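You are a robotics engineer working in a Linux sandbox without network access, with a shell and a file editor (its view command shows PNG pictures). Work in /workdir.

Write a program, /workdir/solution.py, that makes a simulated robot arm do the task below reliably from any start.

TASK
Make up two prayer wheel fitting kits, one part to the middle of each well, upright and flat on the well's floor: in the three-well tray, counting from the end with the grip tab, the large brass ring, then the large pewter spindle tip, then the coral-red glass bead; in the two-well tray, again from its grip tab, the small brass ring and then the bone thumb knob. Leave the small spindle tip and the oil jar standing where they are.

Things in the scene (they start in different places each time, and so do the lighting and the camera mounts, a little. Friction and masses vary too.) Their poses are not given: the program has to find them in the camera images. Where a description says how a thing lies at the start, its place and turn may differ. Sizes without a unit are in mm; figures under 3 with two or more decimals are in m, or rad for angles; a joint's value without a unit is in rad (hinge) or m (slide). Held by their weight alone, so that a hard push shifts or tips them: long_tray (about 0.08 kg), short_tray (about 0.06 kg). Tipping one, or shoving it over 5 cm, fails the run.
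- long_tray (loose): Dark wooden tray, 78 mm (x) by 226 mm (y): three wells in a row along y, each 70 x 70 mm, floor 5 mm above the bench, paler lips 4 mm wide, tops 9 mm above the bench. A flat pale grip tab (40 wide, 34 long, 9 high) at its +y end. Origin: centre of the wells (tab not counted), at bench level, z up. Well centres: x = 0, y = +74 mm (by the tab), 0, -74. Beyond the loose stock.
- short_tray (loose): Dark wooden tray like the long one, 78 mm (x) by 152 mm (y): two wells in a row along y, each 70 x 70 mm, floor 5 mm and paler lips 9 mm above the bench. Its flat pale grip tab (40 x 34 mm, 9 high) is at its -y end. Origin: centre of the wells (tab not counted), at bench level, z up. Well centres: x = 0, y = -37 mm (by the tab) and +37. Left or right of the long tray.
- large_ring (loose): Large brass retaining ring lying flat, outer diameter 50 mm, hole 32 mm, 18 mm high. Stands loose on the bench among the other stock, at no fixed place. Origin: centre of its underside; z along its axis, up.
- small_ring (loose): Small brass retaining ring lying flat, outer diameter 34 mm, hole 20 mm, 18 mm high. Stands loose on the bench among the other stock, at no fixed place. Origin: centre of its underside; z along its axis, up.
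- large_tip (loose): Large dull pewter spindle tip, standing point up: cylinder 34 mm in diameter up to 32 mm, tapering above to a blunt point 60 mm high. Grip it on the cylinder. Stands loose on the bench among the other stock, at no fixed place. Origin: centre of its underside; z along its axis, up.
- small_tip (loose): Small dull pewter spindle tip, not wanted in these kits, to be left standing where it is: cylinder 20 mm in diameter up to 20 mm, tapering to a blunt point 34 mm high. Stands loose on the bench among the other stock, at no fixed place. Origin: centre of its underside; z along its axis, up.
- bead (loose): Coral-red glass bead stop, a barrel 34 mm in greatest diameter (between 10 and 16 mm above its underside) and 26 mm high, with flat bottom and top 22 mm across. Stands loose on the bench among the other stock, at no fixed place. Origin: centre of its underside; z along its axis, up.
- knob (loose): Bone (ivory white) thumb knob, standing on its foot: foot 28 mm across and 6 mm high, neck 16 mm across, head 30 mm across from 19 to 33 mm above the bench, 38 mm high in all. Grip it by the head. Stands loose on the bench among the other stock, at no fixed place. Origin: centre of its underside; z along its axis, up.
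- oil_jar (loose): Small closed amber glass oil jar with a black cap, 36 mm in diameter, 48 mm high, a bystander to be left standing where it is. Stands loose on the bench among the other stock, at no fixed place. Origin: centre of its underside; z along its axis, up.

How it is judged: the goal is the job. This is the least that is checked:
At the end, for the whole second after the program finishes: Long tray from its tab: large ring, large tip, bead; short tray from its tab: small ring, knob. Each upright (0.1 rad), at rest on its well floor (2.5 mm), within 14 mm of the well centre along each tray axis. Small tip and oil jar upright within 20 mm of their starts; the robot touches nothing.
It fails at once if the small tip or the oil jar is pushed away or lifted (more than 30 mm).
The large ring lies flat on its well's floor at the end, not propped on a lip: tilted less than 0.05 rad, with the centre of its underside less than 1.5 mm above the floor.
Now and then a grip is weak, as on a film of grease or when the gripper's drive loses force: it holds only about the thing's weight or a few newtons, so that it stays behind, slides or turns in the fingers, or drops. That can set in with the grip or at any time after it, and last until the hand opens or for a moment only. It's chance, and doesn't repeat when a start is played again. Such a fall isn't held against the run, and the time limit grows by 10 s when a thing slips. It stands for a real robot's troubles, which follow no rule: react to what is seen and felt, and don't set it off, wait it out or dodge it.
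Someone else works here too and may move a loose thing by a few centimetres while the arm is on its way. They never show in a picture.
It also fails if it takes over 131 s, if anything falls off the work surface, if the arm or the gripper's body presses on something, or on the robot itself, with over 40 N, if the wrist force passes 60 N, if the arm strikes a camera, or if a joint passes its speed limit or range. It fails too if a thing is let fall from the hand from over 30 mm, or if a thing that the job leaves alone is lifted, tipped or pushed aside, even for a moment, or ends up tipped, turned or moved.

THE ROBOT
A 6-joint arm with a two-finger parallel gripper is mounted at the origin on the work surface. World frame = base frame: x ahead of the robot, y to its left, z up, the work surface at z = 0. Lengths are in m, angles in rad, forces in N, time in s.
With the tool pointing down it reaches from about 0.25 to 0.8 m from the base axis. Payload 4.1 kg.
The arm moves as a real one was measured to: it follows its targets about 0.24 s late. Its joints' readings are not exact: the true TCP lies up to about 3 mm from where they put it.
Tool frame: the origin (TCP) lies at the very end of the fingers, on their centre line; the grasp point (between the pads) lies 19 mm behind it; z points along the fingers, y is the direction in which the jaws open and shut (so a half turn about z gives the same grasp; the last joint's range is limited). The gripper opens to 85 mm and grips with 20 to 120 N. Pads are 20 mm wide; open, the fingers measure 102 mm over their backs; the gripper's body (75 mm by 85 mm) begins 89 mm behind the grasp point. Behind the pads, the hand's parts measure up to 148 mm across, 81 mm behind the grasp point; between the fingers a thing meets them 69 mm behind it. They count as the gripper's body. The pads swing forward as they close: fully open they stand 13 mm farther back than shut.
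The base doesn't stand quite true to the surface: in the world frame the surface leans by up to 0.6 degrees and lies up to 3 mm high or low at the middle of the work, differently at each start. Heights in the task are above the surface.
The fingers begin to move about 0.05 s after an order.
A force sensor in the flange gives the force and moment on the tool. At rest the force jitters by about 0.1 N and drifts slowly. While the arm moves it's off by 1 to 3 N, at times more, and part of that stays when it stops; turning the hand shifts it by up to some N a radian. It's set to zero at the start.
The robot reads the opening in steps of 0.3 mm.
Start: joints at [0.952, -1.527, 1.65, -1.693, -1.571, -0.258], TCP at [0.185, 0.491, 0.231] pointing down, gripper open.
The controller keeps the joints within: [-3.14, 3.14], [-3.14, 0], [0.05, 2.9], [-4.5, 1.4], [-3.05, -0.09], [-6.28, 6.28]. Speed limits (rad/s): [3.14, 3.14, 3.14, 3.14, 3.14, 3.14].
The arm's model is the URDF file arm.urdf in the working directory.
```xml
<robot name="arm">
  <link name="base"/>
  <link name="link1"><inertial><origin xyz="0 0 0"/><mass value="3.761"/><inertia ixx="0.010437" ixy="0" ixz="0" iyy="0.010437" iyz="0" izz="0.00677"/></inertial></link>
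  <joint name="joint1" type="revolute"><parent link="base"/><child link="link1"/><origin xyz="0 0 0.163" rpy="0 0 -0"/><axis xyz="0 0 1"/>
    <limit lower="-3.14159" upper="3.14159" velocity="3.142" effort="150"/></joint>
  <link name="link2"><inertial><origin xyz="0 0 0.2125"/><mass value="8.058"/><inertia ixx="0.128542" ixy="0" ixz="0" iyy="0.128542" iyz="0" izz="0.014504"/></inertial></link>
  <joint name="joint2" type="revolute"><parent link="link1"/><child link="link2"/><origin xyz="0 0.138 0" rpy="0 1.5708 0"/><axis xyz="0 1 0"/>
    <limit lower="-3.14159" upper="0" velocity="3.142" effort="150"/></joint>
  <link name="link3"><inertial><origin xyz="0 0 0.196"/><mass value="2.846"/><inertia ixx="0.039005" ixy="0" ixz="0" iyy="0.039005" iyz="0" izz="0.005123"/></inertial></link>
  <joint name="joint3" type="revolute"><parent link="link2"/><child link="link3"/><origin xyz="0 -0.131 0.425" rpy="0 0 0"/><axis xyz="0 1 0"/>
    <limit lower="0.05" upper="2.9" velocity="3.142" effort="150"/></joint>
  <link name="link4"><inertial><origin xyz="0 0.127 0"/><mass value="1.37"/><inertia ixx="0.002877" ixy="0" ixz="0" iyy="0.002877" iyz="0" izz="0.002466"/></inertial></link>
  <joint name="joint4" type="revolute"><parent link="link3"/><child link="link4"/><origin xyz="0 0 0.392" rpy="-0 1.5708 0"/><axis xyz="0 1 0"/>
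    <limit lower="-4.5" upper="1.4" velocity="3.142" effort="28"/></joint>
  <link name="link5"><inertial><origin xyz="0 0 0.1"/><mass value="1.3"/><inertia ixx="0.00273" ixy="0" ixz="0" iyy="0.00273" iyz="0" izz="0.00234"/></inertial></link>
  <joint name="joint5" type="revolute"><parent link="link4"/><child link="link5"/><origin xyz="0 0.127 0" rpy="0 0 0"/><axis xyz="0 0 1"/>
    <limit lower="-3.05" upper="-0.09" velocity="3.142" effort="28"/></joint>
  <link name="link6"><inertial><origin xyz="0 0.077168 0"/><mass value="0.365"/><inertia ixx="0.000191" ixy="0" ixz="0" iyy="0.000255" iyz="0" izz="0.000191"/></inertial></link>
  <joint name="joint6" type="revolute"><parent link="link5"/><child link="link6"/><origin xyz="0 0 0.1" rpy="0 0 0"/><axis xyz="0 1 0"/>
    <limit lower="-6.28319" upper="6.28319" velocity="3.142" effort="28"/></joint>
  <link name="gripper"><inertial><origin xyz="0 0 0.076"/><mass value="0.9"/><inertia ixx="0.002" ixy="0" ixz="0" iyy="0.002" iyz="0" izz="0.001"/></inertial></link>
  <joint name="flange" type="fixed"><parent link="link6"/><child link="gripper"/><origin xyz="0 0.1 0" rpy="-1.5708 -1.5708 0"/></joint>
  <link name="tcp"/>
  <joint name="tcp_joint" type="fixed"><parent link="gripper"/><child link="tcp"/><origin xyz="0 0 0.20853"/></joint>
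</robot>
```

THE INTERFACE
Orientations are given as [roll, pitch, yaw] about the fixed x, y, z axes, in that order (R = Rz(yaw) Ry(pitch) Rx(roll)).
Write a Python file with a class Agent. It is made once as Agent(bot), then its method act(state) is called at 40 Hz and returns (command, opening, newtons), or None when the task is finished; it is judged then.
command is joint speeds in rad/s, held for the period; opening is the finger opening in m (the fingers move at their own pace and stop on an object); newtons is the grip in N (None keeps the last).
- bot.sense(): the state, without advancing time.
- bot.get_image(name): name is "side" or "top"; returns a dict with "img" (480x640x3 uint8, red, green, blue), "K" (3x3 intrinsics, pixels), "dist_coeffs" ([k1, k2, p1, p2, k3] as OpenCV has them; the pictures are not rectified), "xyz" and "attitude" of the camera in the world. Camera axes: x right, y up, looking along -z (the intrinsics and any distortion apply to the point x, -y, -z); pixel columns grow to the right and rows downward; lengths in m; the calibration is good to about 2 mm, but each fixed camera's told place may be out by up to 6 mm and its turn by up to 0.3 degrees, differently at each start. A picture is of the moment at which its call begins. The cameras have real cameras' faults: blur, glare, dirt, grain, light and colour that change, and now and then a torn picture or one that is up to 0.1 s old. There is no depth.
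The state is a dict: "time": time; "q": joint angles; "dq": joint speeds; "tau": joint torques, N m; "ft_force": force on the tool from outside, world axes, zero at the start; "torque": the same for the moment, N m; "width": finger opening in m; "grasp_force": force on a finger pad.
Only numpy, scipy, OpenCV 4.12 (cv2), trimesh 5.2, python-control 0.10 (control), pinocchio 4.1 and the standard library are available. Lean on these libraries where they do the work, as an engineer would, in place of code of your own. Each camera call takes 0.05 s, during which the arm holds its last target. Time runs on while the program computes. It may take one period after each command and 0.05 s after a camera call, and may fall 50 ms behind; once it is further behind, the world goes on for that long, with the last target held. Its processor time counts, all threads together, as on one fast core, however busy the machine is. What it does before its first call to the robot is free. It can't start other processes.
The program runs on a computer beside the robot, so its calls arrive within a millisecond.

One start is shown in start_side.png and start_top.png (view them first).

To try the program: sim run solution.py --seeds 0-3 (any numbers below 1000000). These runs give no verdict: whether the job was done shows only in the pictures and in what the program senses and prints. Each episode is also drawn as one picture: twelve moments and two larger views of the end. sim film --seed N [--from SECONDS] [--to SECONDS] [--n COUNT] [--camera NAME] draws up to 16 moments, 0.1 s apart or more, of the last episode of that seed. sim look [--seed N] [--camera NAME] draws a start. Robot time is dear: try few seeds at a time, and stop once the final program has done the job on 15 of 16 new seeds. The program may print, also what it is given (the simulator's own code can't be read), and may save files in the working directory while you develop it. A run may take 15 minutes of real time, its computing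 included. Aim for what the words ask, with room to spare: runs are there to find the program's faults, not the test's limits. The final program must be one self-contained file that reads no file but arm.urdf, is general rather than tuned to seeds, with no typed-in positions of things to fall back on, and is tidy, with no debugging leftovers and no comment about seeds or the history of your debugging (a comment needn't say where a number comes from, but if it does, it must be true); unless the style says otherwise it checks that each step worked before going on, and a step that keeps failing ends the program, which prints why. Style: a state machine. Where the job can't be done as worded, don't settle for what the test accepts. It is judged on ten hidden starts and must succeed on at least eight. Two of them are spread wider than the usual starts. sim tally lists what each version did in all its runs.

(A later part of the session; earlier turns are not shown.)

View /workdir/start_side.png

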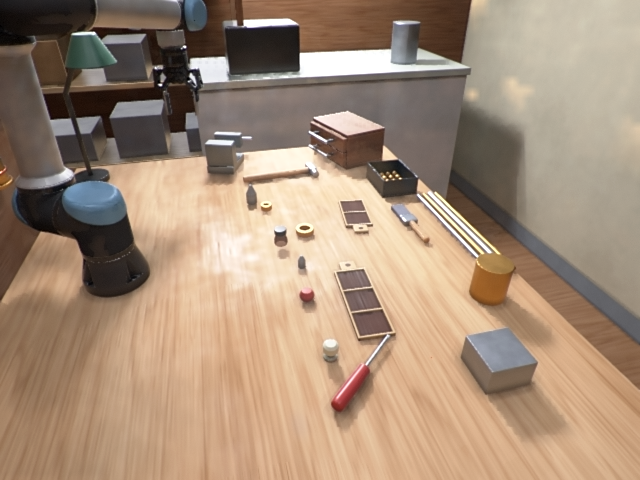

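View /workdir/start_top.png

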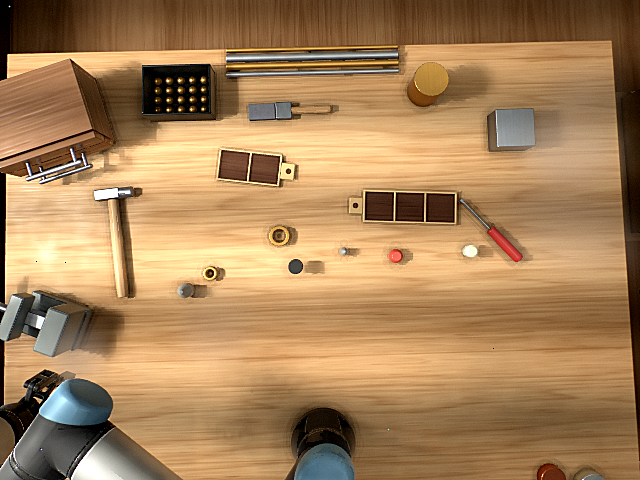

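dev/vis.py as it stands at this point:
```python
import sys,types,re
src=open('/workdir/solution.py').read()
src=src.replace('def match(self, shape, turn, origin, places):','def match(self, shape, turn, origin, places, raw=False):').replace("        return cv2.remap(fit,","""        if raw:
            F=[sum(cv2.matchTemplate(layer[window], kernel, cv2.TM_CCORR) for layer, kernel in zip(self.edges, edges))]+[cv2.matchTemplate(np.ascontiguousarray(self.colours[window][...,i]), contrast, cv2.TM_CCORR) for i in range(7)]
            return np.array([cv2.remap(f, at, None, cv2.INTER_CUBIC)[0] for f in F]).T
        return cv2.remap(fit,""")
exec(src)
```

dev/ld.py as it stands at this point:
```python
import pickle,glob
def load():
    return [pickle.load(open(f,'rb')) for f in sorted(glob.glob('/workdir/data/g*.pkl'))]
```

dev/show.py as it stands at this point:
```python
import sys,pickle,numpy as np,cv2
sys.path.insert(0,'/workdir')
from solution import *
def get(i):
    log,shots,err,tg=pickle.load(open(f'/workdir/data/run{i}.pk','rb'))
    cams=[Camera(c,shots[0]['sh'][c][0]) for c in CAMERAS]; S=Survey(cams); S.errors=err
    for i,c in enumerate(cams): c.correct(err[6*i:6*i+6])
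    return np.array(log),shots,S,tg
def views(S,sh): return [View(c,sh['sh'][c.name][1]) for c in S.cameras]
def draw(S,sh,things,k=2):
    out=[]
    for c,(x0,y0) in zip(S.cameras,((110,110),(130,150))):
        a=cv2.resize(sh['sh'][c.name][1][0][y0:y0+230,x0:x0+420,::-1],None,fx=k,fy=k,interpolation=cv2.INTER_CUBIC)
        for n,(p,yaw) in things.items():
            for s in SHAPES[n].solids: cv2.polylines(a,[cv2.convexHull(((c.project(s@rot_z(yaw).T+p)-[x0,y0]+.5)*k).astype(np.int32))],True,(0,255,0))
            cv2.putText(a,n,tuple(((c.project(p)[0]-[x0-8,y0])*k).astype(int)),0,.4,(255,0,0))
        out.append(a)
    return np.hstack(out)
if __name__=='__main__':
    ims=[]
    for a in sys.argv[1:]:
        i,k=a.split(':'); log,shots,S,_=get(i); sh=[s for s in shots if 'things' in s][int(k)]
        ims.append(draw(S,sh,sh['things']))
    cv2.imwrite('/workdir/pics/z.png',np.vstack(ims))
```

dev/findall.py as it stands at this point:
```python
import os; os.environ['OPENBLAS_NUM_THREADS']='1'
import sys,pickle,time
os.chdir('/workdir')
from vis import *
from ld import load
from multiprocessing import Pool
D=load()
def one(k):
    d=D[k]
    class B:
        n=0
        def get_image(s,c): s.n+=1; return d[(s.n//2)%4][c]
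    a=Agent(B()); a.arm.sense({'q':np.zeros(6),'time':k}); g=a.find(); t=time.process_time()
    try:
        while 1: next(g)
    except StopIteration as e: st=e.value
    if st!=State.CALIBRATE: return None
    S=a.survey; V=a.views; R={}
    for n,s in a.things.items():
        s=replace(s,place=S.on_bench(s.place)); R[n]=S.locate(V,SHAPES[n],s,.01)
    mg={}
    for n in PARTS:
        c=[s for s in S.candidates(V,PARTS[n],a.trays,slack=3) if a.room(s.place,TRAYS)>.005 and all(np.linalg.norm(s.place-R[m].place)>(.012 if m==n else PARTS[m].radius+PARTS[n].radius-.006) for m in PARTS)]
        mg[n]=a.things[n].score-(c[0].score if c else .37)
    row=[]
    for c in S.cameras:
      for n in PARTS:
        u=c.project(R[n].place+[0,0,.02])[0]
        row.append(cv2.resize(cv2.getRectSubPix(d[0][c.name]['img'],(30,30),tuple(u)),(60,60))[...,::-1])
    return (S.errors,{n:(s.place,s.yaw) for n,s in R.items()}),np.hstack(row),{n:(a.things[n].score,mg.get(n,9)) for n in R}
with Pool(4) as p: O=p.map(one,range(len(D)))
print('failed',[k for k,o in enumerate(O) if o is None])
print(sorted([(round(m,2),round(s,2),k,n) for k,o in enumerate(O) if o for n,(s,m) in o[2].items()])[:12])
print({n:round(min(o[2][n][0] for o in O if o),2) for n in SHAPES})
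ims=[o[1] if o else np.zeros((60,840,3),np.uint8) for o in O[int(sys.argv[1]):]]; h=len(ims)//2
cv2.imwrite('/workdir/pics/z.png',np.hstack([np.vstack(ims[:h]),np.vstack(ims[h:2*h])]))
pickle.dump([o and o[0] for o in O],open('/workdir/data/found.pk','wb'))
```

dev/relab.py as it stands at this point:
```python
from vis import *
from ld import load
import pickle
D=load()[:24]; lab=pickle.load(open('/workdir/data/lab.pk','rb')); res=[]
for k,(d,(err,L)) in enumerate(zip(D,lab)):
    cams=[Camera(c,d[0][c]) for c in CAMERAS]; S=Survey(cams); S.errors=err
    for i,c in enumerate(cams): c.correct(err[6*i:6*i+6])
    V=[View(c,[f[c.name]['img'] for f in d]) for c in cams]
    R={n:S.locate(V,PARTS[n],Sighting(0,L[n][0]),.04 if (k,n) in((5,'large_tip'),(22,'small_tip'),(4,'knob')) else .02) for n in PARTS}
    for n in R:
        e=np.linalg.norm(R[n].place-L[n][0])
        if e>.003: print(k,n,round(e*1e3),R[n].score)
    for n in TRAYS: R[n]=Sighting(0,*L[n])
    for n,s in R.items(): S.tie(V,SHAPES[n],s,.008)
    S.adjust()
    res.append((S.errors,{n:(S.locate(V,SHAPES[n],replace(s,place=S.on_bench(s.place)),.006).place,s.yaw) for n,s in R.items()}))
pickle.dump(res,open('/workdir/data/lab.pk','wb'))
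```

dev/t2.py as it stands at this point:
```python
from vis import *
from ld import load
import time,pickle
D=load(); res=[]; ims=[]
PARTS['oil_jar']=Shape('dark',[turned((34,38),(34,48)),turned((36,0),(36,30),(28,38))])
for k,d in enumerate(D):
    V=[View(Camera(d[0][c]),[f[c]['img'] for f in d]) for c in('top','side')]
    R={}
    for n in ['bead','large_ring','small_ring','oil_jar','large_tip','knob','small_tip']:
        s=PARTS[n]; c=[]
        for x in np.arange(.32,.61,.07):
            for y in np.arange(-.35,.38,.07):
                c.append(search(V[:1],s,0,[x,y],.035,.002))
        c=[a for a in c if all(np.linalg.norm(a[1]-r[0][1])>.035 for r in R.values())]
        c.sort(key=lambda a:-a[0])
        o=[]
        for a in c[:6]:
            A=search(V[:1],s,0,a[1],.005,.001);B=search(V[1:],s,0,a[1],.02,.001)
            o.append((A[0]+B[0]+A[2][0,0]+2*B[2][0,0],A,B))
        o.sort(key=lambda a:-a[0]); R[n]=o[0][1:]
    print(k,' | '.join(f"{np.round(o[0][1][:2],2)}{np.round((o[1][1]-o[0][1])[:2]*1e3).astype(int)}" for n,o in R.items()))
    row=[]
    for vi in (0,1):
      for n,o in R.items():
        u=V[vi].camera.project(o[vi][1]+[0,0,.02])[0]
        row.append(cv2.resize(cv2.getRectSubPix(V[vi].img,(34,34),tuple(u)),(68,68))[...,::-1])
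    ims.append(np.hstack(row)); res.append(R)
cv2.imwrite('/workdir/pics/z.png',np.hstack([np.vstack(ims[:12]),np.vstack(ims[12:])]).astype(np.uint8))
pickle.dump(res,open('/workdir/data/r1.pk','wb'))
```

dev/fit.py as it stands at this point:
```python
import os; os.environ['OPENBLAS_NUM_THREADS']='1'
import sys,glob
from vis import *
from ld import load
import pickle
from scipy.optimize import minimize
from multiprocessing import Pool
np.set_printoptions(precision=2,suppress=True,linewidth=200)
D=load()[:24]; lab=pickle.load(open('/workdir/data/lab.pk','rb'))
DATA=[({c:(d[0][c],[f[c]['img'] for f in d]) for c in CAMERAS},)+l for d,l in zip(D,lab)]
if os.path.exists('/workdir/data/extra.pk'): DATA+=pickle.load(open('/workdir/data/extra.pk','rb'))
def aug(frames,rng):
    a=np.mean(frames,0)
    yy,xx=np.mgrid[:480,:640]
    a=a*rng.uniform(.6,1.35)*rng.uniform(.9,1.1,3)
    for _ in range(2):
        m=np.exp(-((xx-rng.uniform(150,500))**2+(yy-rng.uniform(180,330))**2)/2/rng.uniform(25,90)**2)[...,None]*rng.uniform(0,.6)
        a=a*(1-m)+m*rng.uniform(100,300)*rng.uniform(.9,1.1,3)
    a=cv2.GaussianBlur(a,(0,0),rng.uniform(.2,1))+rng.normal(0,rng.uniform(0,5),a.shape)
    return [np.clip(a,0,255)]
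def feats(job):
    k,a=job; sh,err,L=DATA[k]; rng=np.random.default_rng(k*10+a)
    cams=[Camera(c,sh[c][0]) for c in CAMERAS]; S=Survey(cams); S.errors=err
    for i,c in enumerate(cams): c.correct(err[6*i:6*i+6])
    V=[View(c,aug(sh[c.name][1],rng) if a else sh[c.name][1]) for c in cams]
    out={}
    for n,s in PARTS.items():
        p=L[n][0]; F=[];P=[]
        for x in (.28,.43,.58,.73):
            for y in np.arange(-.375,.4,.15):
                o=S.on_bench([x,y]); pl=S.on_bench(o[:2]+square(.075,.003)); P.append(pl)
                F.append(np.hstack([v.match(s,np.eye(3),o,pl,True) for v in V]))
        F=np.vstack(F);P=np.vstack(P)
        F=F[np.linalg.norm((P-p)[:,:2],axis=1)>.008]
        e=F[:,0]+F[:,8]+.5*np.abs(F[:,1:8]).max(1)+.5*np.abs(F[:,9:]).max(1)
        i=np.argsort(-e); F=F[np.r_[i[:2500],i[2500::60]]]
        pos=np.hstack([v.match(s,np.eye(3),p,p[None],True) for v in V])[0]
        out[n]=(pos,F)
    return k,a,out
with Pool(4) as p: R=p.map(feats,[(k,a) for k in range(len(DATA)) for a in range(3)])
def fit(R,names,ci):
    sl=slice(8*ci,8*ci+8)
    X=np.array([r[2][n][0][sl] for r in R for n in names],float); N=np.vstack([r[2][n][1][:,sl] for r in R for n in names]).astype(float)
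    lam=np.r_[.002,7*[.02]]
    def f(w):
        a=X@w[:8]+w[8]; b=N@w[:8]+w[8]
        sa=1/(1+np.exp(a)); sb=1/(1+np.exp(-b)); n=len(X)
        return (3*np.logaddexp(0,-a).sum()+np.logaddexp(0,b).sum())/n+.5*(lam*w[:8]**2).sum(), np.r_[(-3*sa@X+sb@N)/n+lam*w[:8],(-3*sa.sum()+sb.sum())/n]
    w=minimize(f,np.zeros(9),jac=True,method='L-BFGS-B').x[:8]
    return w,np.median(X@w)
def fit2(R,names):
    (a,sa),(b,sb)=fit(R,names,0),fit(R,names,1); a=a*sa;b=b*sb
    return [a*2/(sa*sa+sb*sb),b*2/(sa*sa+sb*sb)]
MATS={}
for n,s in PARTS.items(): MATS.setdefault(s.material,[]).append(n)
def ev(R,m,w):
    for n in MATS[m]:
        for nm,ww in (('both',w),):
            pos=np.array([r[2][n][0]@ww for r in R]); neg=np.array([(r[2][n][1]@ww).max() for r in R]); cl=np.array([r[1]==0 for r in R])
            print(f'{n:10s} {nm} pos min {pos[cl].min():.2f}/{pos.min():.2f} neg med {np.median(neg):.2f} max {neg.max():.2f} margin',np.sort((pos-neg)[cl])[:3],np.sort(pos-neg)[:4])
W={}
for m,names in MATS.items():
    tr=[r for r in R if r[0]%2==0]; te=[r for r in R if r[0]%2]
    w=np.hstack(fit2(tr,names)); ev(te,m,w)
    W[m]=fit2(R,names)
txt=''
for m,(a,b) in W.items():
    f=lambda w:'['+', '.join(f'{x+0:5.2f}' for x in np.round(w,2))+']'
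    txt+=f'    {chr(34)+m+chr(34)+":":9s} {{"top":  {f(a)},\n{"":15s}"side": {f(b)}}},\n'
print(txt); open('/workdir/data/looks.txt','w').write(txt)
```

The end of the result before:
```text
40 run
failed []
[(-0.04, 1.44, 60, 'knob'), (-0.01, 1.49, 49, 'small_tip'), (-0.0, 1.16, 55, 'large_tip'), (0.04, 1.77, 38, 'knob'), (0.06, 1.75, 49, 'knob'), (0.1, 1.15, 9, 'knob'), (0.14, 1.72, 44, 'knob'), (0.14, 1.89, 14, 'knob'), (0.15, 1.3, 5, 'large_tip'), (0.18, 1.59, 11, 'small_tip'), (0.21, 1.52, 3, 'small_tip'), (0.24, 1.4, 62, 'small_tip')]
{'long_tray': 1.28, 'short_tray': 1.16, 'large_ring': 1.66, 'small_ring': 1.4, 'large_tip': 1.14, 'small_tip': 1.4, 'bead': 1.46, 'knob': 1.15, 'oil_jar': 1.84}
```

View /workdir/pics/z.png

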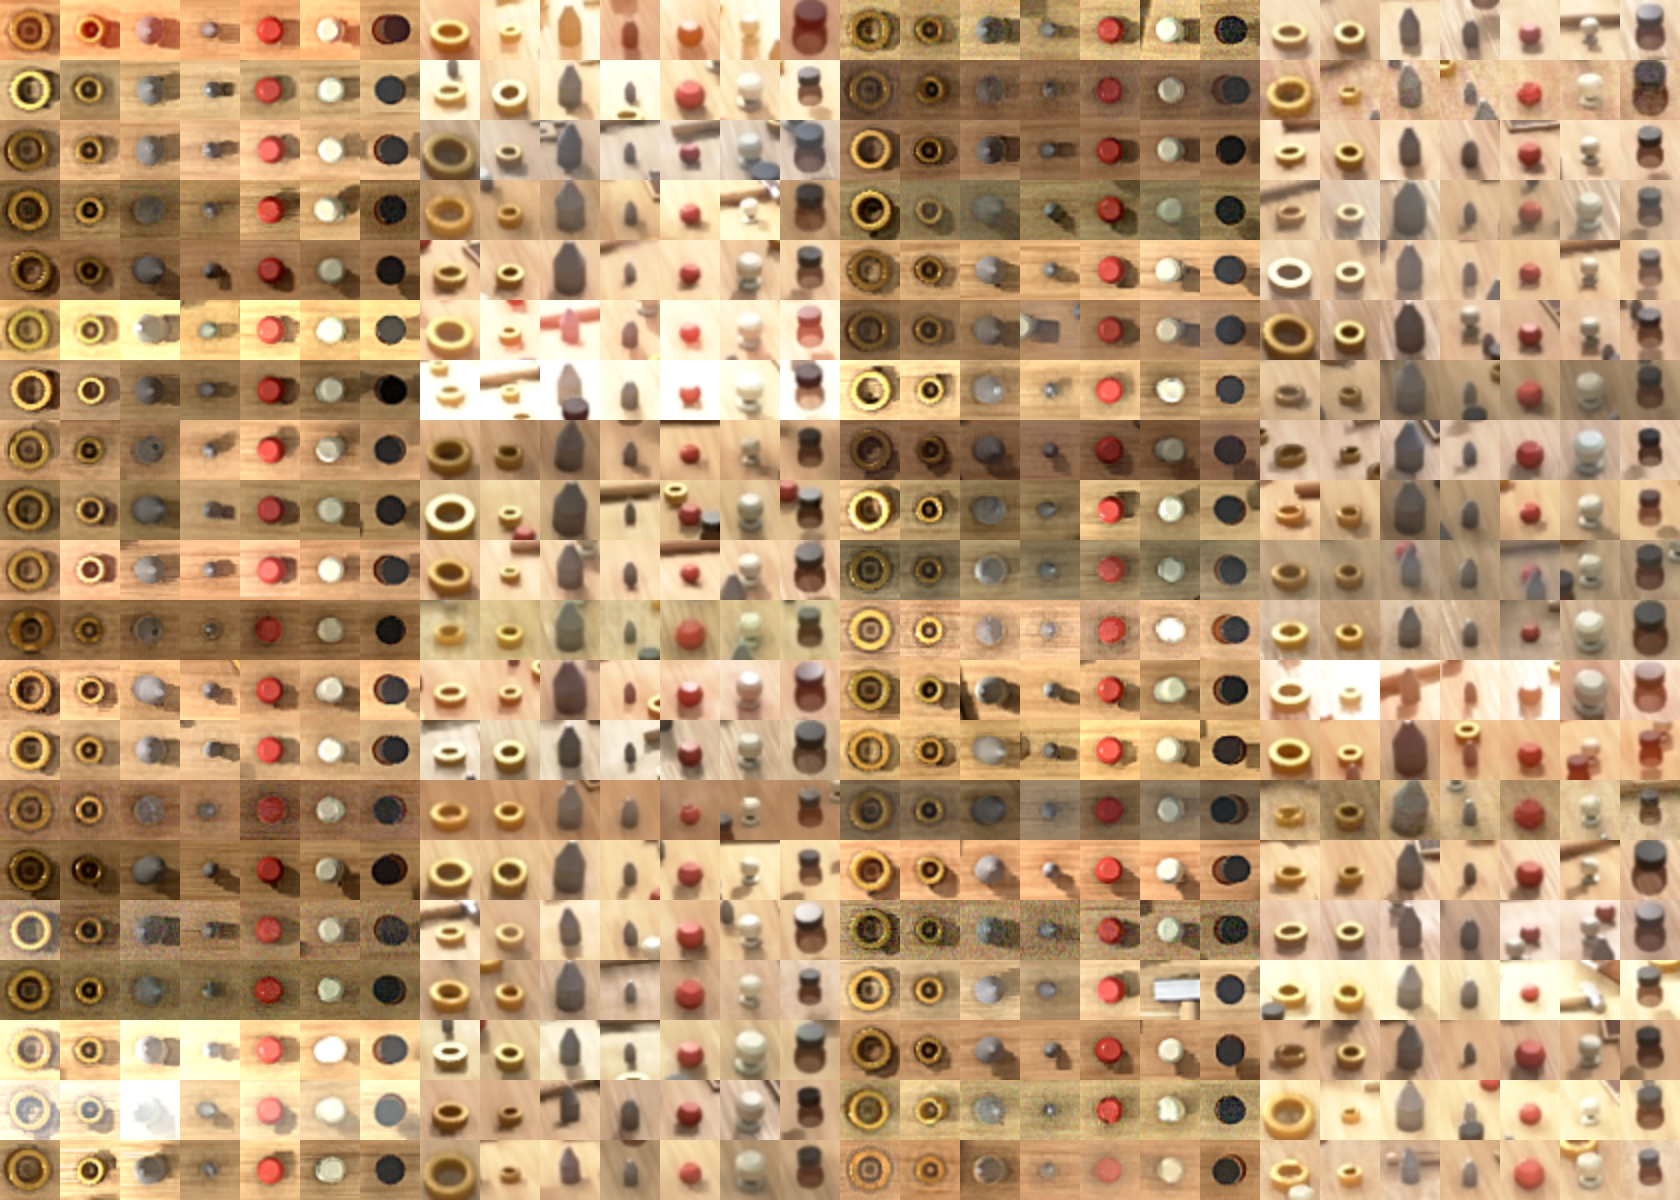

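```bash
cd /workdir; cat > dev/relab.py <<'E'
from vis import *
from ld import load
import pickle
D=load(); lab=pickle.load(open('/workdir/data/found.pk','rb')); ims=[]
from show import draw
for k,n in((5,'large_tip'),(49,'small_tip'),(60,'knob'),(55,'large_tip')):
    d=D[k]; err,L=lab[k]
    cams=[Camera(c,d[0][c]) for c in CAMERAS]; S=Survey(cams); S.errors=err
    for i,c in enumerate(cams): c.correct(err[6*i:6*i+6])
    V=[View(c,[f[c.name]['img'] for f in d]) for c in cams]
    R={m:Sighting(0,*L[m]) for m in L}; T={m:R[m] for m in TRAYS}
    if k==5: R[n]=Sighting(0,S.on_bench([.492,.416]))
    elif k!=55: R[n]=[s for s in S.candidates(V,PARTS[n],T,slack=3) if all(np.linalg.norm(s.place-R[m].place)>.03 for m in PARTS)][0]
    for m,s in R.items():
        if m!=n: S.tie(V,SHAPES[m],s,.008)
    S.adjust()
    lab[k]=(S.errors,{m:(S.locate(V,SHAPES[m],replace(s,place=S.on_bench(s.place)),.002 if (k,m)==(5,n) else .006).place,s.yaw) for m,s in R.items()})
    ims.append(draw(S,{'sh':{c:(0,[d[0][c]['img']]) for c in CAMERAS}},lab[k][1]))
pickle.dump(lab,open('/workdir/data/lab.pk','wb'))
cv2.imwrite('/workdir/pics/z.png',np.vstack(ims[1:]))
E
python3 dev/relab.py
cat > dev/fit2.py <<'E'
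import os; os.environ['OPENBLAS_NUM_THREADS']='1'
from vis import *
from ld import load
import pickle
from multiprocessing import Pool
exec(open('/workdir/dev/fit.py').read().split('def aug')[1].split('def feats')[0].join(['def aug','']))
D=load(); lab=pickle.load(open('/workdir/data/lab.pk','rb'))
DATA=[({c:(d[0][c],[f[c]['img'] for f in d]) for c in CAMERAS},)+l for d,l in zip(D,lab)]
from show import get
import glob
for f in sorted(glob.glob('/workdir/data/run*.pk')):
    if '38335920' in f: continue
    log,shots,S,_=get(f[-11:-3]); sh=[s for s in shots if 'things' in s][-1]; DATA.append((sh['sh'],S.errors,sh['things']))
def disc(n): return cv2.getStructuringElement(cv2.MORPH_ELLIPSE,(n,n))
def raw(self,shape,origin,places):
        project = self.camera.project
        solids, holes, marks = ([project(points + origin) for points in group] for group in (shape.solids, shape.holes, shape.marks))
        pixels = np.vstack(solids + marks)
        corner = np.floor(pixels.min(0)).astype(int) - 8
        size = np.ceil(pixels.max(0)).astype(int) + 9 - corner
        whole = paint(solids, corner, size)
        body = whole * (1 - paint(holes, corner, size))
        rim = cv2.dilate(whole, disc(7)) - whole
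        band = cv2.dilate(whole, disc(15)) - cv2.dilate(whole, disc(7))
        edges = outline(cv2.GaussianBlur(body,(0,0),.6)) + outline(cv2.GaussianBlur(paint(marks, corner, size),(0,0),.6))
        edges /= np.hypot(*edges).sum()
        contrast = body / body.sum() - rim / rim.sum()
        middle = shape.solids[0].mean(0)
        at = corner + project(places + middle) - project(origin + middle)
        first = np.floor(at.min(0)).astype(int) - 2
        span = np.ceil(at.max(0)).astype(int) + 3 - first + size
        window = np.ix_(np.clip(first[1] + np.arange(span[1]), 0, self.colours.shape[0] - 1),
                        np.clip(first[0] + np.arange(span[0]), 0, self.colours.shape[1] - 1))
        at = np.float32(at - first)[None]
        C=lambda a,k: cv2.remap(cv2.matchTemplate(np.ascontiguousarray(a),np.float32(k),cv2.TM_CCORR),at,None,cv2.INTER_CUBIC)[0]
        E=[l[window] for l in self.edges]; col=self.colours[window]; busy=np.hypot(*E)
        dbl=lambda a:[(a[0]**2-a[1]**2)/(np.hypot(*a)+1e-9),2*a[0]*a[1]/(np.hypot(*a)+1e-9)]
        F=[sum(C(a,k) for a,k in zip(E,edges))]+[C(col[...,i],contrast) for i in range(7)]   #0-7
        F+=[sum(C(a,k) for a,k in zip(dbl(E),dbl(edges)))] #8
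        F+=[C(busy,band/band.sum()),C(busy,np.hypot(*edges)),C(busy,body/body.sum())] #9,10,11
        F+=[C(col[...,i],band/band.sum()) for i in range(7)] #12-18
        F+=[C(col[...,i],body/body.sum()) for i in range(7)] #19-25
        th=np.arctan2(edges[1],edges[0]); sec=[]
        for j in range(4):
            w=np.maximum(np.cos(th-j*np.pi/2),0)**2; k=edges*w; k=k/np.hypot(*k).sum(); sec.append(sum(C(a,q) for a,q in zip(E,k)))
        F+=[np.min(sec,0)] #26
        return np.array(F).T
def feats(job):
    k,a=job; sh,err,L=DATA[k]; rng=np.random.default_rng(k*10+a)
    cams=[Camera(c,sh[c][0]) for c in CAMERAS]; S=Survey(cams); S.errors=err
    for i,c in enumerate(cams): c.correct(err[6*i:6*i+6])
    V=[View(c,aug(sh[c.name][1],rng) if a else sh[c.name][1]) for c in cams]
    out={}; nf=27
    for n,s in PARTS.items():
        p=L[n][0]; F=[];P=[]
        for x in (.29,.43,.58,.73):
            for y in np.linspace(-.425,.425,7):
                o=S.on_bench([x,y]); pl=S.on_bench(o[:2]+square(.072,.003)); P.append(pl)
                F.append(np.hstack([raw(v,s,o,pl) for v in V]))
        F=np.vstack(F);P=np.vstack(P)
        keep=np.linalg.norm((P-p)[:,:2],axis=1)>.010; F=F[keep];P=P[keep]
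        oth=np.any([np.linalg.norm((P-L[m][0])[:,:2],axis=1)<s.radius+PARTS[m].radius-.006 for m in PARTS if m!=n],0)
        e=F[:,0]+F[:,nf]+.5*np.abs(F[:,1:8]).max(1)+.5*np.abs(F[:,nf+1:nf+8]).max(1)
        i=np.argsort(-e); i=np.r_[i[:2000],i[2000::150]]
        pos=np.hstack([raw(v,s,p,p[None]) for v in V])[0]
        out[n]=(pos,F[i].astype(np.float16),oth[i])
    return k,a,out
with Pool(4) as p: R=p.map(feats,[(k,a) for k in range(len(DATA)) for a in range(2)])
pickle.dump(R,open('/workdir/data/feat.pk','wb'))
E
cat > dev/fit3.py <<'E'
import os; os.environ['OPENBLAS_NUM_THREADS']='1'
import pickle,numpy as np
from scipy.optimize import minimize
from multiprocessing import Pool
np.set_printoptions(precision=2,suppress=True,linewidth=200)
R=pickle.load(open('/workdir/data/feat.pk','rb')); nf=27
MATS={'brass':['large_ring','small_ring'],'pewter':['large_tip','small_tip'],'coral':['bead'],'bone':['knob'],'jar':['oil_jar']}
def fit(R,names,cols):
    c=np.r_[cols,np.array(cols)+nf]
    X=np.array([r[2][n][0][c] for r in R for n in names],float); N=np.vstack([r[2][n][1][:,c] for r in R for n in names]).astype(np.float32)
    wt=np.hstack([np.where(r[2][n][2],.3,1) for r in R for n in names]).astype(np.float32)
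    lam=np.tile([.002 if i in(0,8,26) else .008 for i in cols],2); n=len(X)
    def f(w):
        a=X@w[:-1]+w[-1]; b=N@np.float32(w[:-1])+np.float32(w[-1])
        sa=1/(1+np.exp(a)); sb=wt/(1+np.exp(-b))
        return (3*np.logaddexp(0,-a).sum()+(wt*np.logaddexp(0,b)).sum(dtype=float))/n+.5*(lam*w[:-1]**2).sum(), np.r_[(-3*sa@X+sb@N)/n+lam*w[:-1],(-3*sa.sum()+sb.sum())/n]
    w=minimize(f,np.zeros(len(c)+1),jac=True,method='L-BFGS-B',options=dict(maxiter=150)).x[:-1]
    W=np.zeros(2*nf); W[c]=2*w/np.median(X@w); return W
def cv(job):
    cols,m=job; o=[]
    for h in (0,1):
        w=fit([r for r in R if r[0]%2==h],MATS[m],cols)
        for r in R:
            if r[0]%2!=h:
                for n in MATS[m]:
                    p,F,oth=r[2][n]; s=F.astype(np.float32)@w; o.append((p@w-s[~oth].max(),r[1],p@w,p@w-s.max()))
    o=np.array(o); return f'{m:7s} clean {np.sort(o[o[:,1]==0,0])[:4]} aug {np.sort(o[o[:,1]==1,0])[:4]} med {np.median(o[:,0]):.2f} minpos {o[:,2].min():.2f} all {np.sort(o[:,3])[:3]}'
if __name__=='__main__':
  B=list(range(8))
  for nm,cols in (('base',B),('4th',B+[8]),('busy',B+[9,11]),('sector',B+[26]),('4th+busy',B+[8,9,11]),('band',B+[8,9]+list(range(12,19))),('all',list(range(27)))):
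    print(nm)
    with Pool(4) as p: print('\n'.join(p.map(cv,[(cols,m) for m in ('pewter','brass','bone','coral')])))
E
time python3 dev/fit2.py; time python3 dev/fit3.py
```

View /workdir/pics/z.png

```text
base
pewter  clean [-0.06 -0.02  0.07  0.13] aug [-0.23 -0.05  0.01  0.06] med 0.85 minpos 0.95 all [-0.8  -0.6  -0.41]
brass   clean [0.47 0.6  0.66 0.73] aug [0.35 0.36 0.37 0.38] med 1.09 minpos 1.03 all [-0.1   0.    0.01]
bone    clean [0.15 0.23 0.25 0.43] aug [-0.08 -0.06  0.07  0.14] med 0.95 minpos 0.85 all [-0.31 -0.09 -0.08]
coral   clean [0.36 0.52 0.61 0.64] aug [0.1  0.26 0.32 0.43] med 1.00 minpos 1.11 all [-0.07  0.24  0.26]
4th
pewter  clean [-0.14 -0.08 -0.01  0.09] aug [-0.23 -0.16 -0.13 -0.09] med 0.99 minpos 0.62 all [-0.71 -0.56 -0.56]
brass   clean [0.71 0.81 0.86 0.89] aug [0.48 0.49 0.49 0.57] med 1.33 minpos 0.96 all [-0.01  0.02  0.05]
bone    clean [0.11 0.3  0.35 0.41] aug [0.05 0.12 0.16 0.23] med 1.12 minpos 0.66 all [-0.35 -0.08 -0.07]
coral   clean [0.39 0.56 0.75 0.76] aug [0.05 0.44 0.46 0.51] med 1.16 minpos 0.92 all [-0.2   0.1   0.21]
busy
pewter  clean [-0.06 -0.04  0.07  0.16] aug [-0.23 -0.04 -0.    0.06] med 0.89 minpos 0.92 all [-0.8  -0.57 -0.43]
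brass   clean [0.57 0.71 0.72 0.83] aug [0.4  0.42 0.42 0.46] med 1.28 minpos 0.98 all [-0.02  0.01  0.08]
bone    clean [0.14 0.24 0.27 0.42] aug [-0.05 -0.02  0.1   0.13] med 0.99 minpos 0.83 all [-0.32 -0.08 -0.05]
coral   clean [0.38 0.54 0.68 0.78] aug [0.12 0.3  0.37 0.5 ] med 1.12 minpos 1.07 all [-0.06  0.26  0.26]
sector
pewter  clean [-0.19  0.08  0.09  0.11] aug [-0.41 -0.18 -0.14 -0.05] med 0.97 minpos 0.73 all [-0.78 -0.65 -0.49]
brass   clean [0.52 0.7  0.74 0.78] aug [0.31 0.42 0.42 0.45] med 1.19 minpos 1.06 all [-0.12 -0.04  0.06]
bone    clean [0.25 0.26 0.29 0.42] aug [-0.14 -0.08  0.06  0.24] med 1.04 minpos 0.79 all [-0.38 -0.08 -0.04]
coral   clean [0.51 0.7  0.8  0.87] aug [0.17 0.4  0.52 0.59] med 1.17 minpos 1.03 all [-0.11  0.27  0.27]
4th+busy
pewter  clean [-0.15 -0.09 -0.    0.09] aug [-0.23 -0.16 -0.14 -0.07] med 1.01 minpos 0.60 all [-0.7  -0.59 -0.54]
brass   clean [0.83 0.93 0.94 0.98] aug [0.54 0.54 0.59 0.6 ] med 1.50 minpos 0.91 all [-0.01 -0.01  0.03]
bone    clean [0.11 0.29 0.37 0.42] aug [0.07 0.11 0.18 0.23] med 1.15 minpos 0.68 all [-0.34 -0.07 -0.04]
coral   clean [0.4  0.56 0.8  0.81] aug [0.07 0.49 0.5  0.55] med 1.25 minpos 0.88 all [-0.21  0.06  0.22]
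band
pewter  clean [-0.14 -0.08 -0.    0.08] aug [-0.23 -0.14 -0.14 -0.07] med 0.99 minpos 0.60 all [-0.67 -0.58 -0.54]
brass   clean [0.87 0.91 0.92 1.03] aug [0.53 0.55 0.59 0.63] med 1.50 minpos 1.01 all [-0.05  0.02  0.04]
bone    clean [0.14 0.3  0.35 0.42] aug [0.   0.15 0.23 0.26] med 1.26 minpos 0.52 all [-0.39 -0.07 -0.01]
coral   clean [0.4  0.53 0.86 0.87] aug [0.15 0.54 0.56 0.58] med 1.29 minpos 0.90 all [-0.18  0.1   0.25]
all
pewter  clean [-0.11 -0.06  0.09  0.16] aug [-0.32 -0.21 -0.09  0.1 ] med 1.08 minpos 0.52 all [-0.7  -0.61 -0.51]
brass   clean [0.81 0.98 1.06 1.14] aug [0.6  0.63 0.65 0.71] med 1.63 minpos 0.95 all [-0.18 -0.14  0.12]
bone    clean [0.32 0.35 0.36 0.4 ] aug [-0.04  0.17  0.23  0.26] med 1.34 minpos 0.63 all [-0.44  0.01  0.06]
coral   clean [0.52 0.67 0.91 0.97] aug [0.12 0.59 0.65 0.68] med 1.37 minpos 0.89 all [-0.13  0.18  0.38]

real	1m44.316s
user	6m25.734s
sys	0m2.812s

real	0m12.509s
user	0m28.232s
sys	0m1.699s
```

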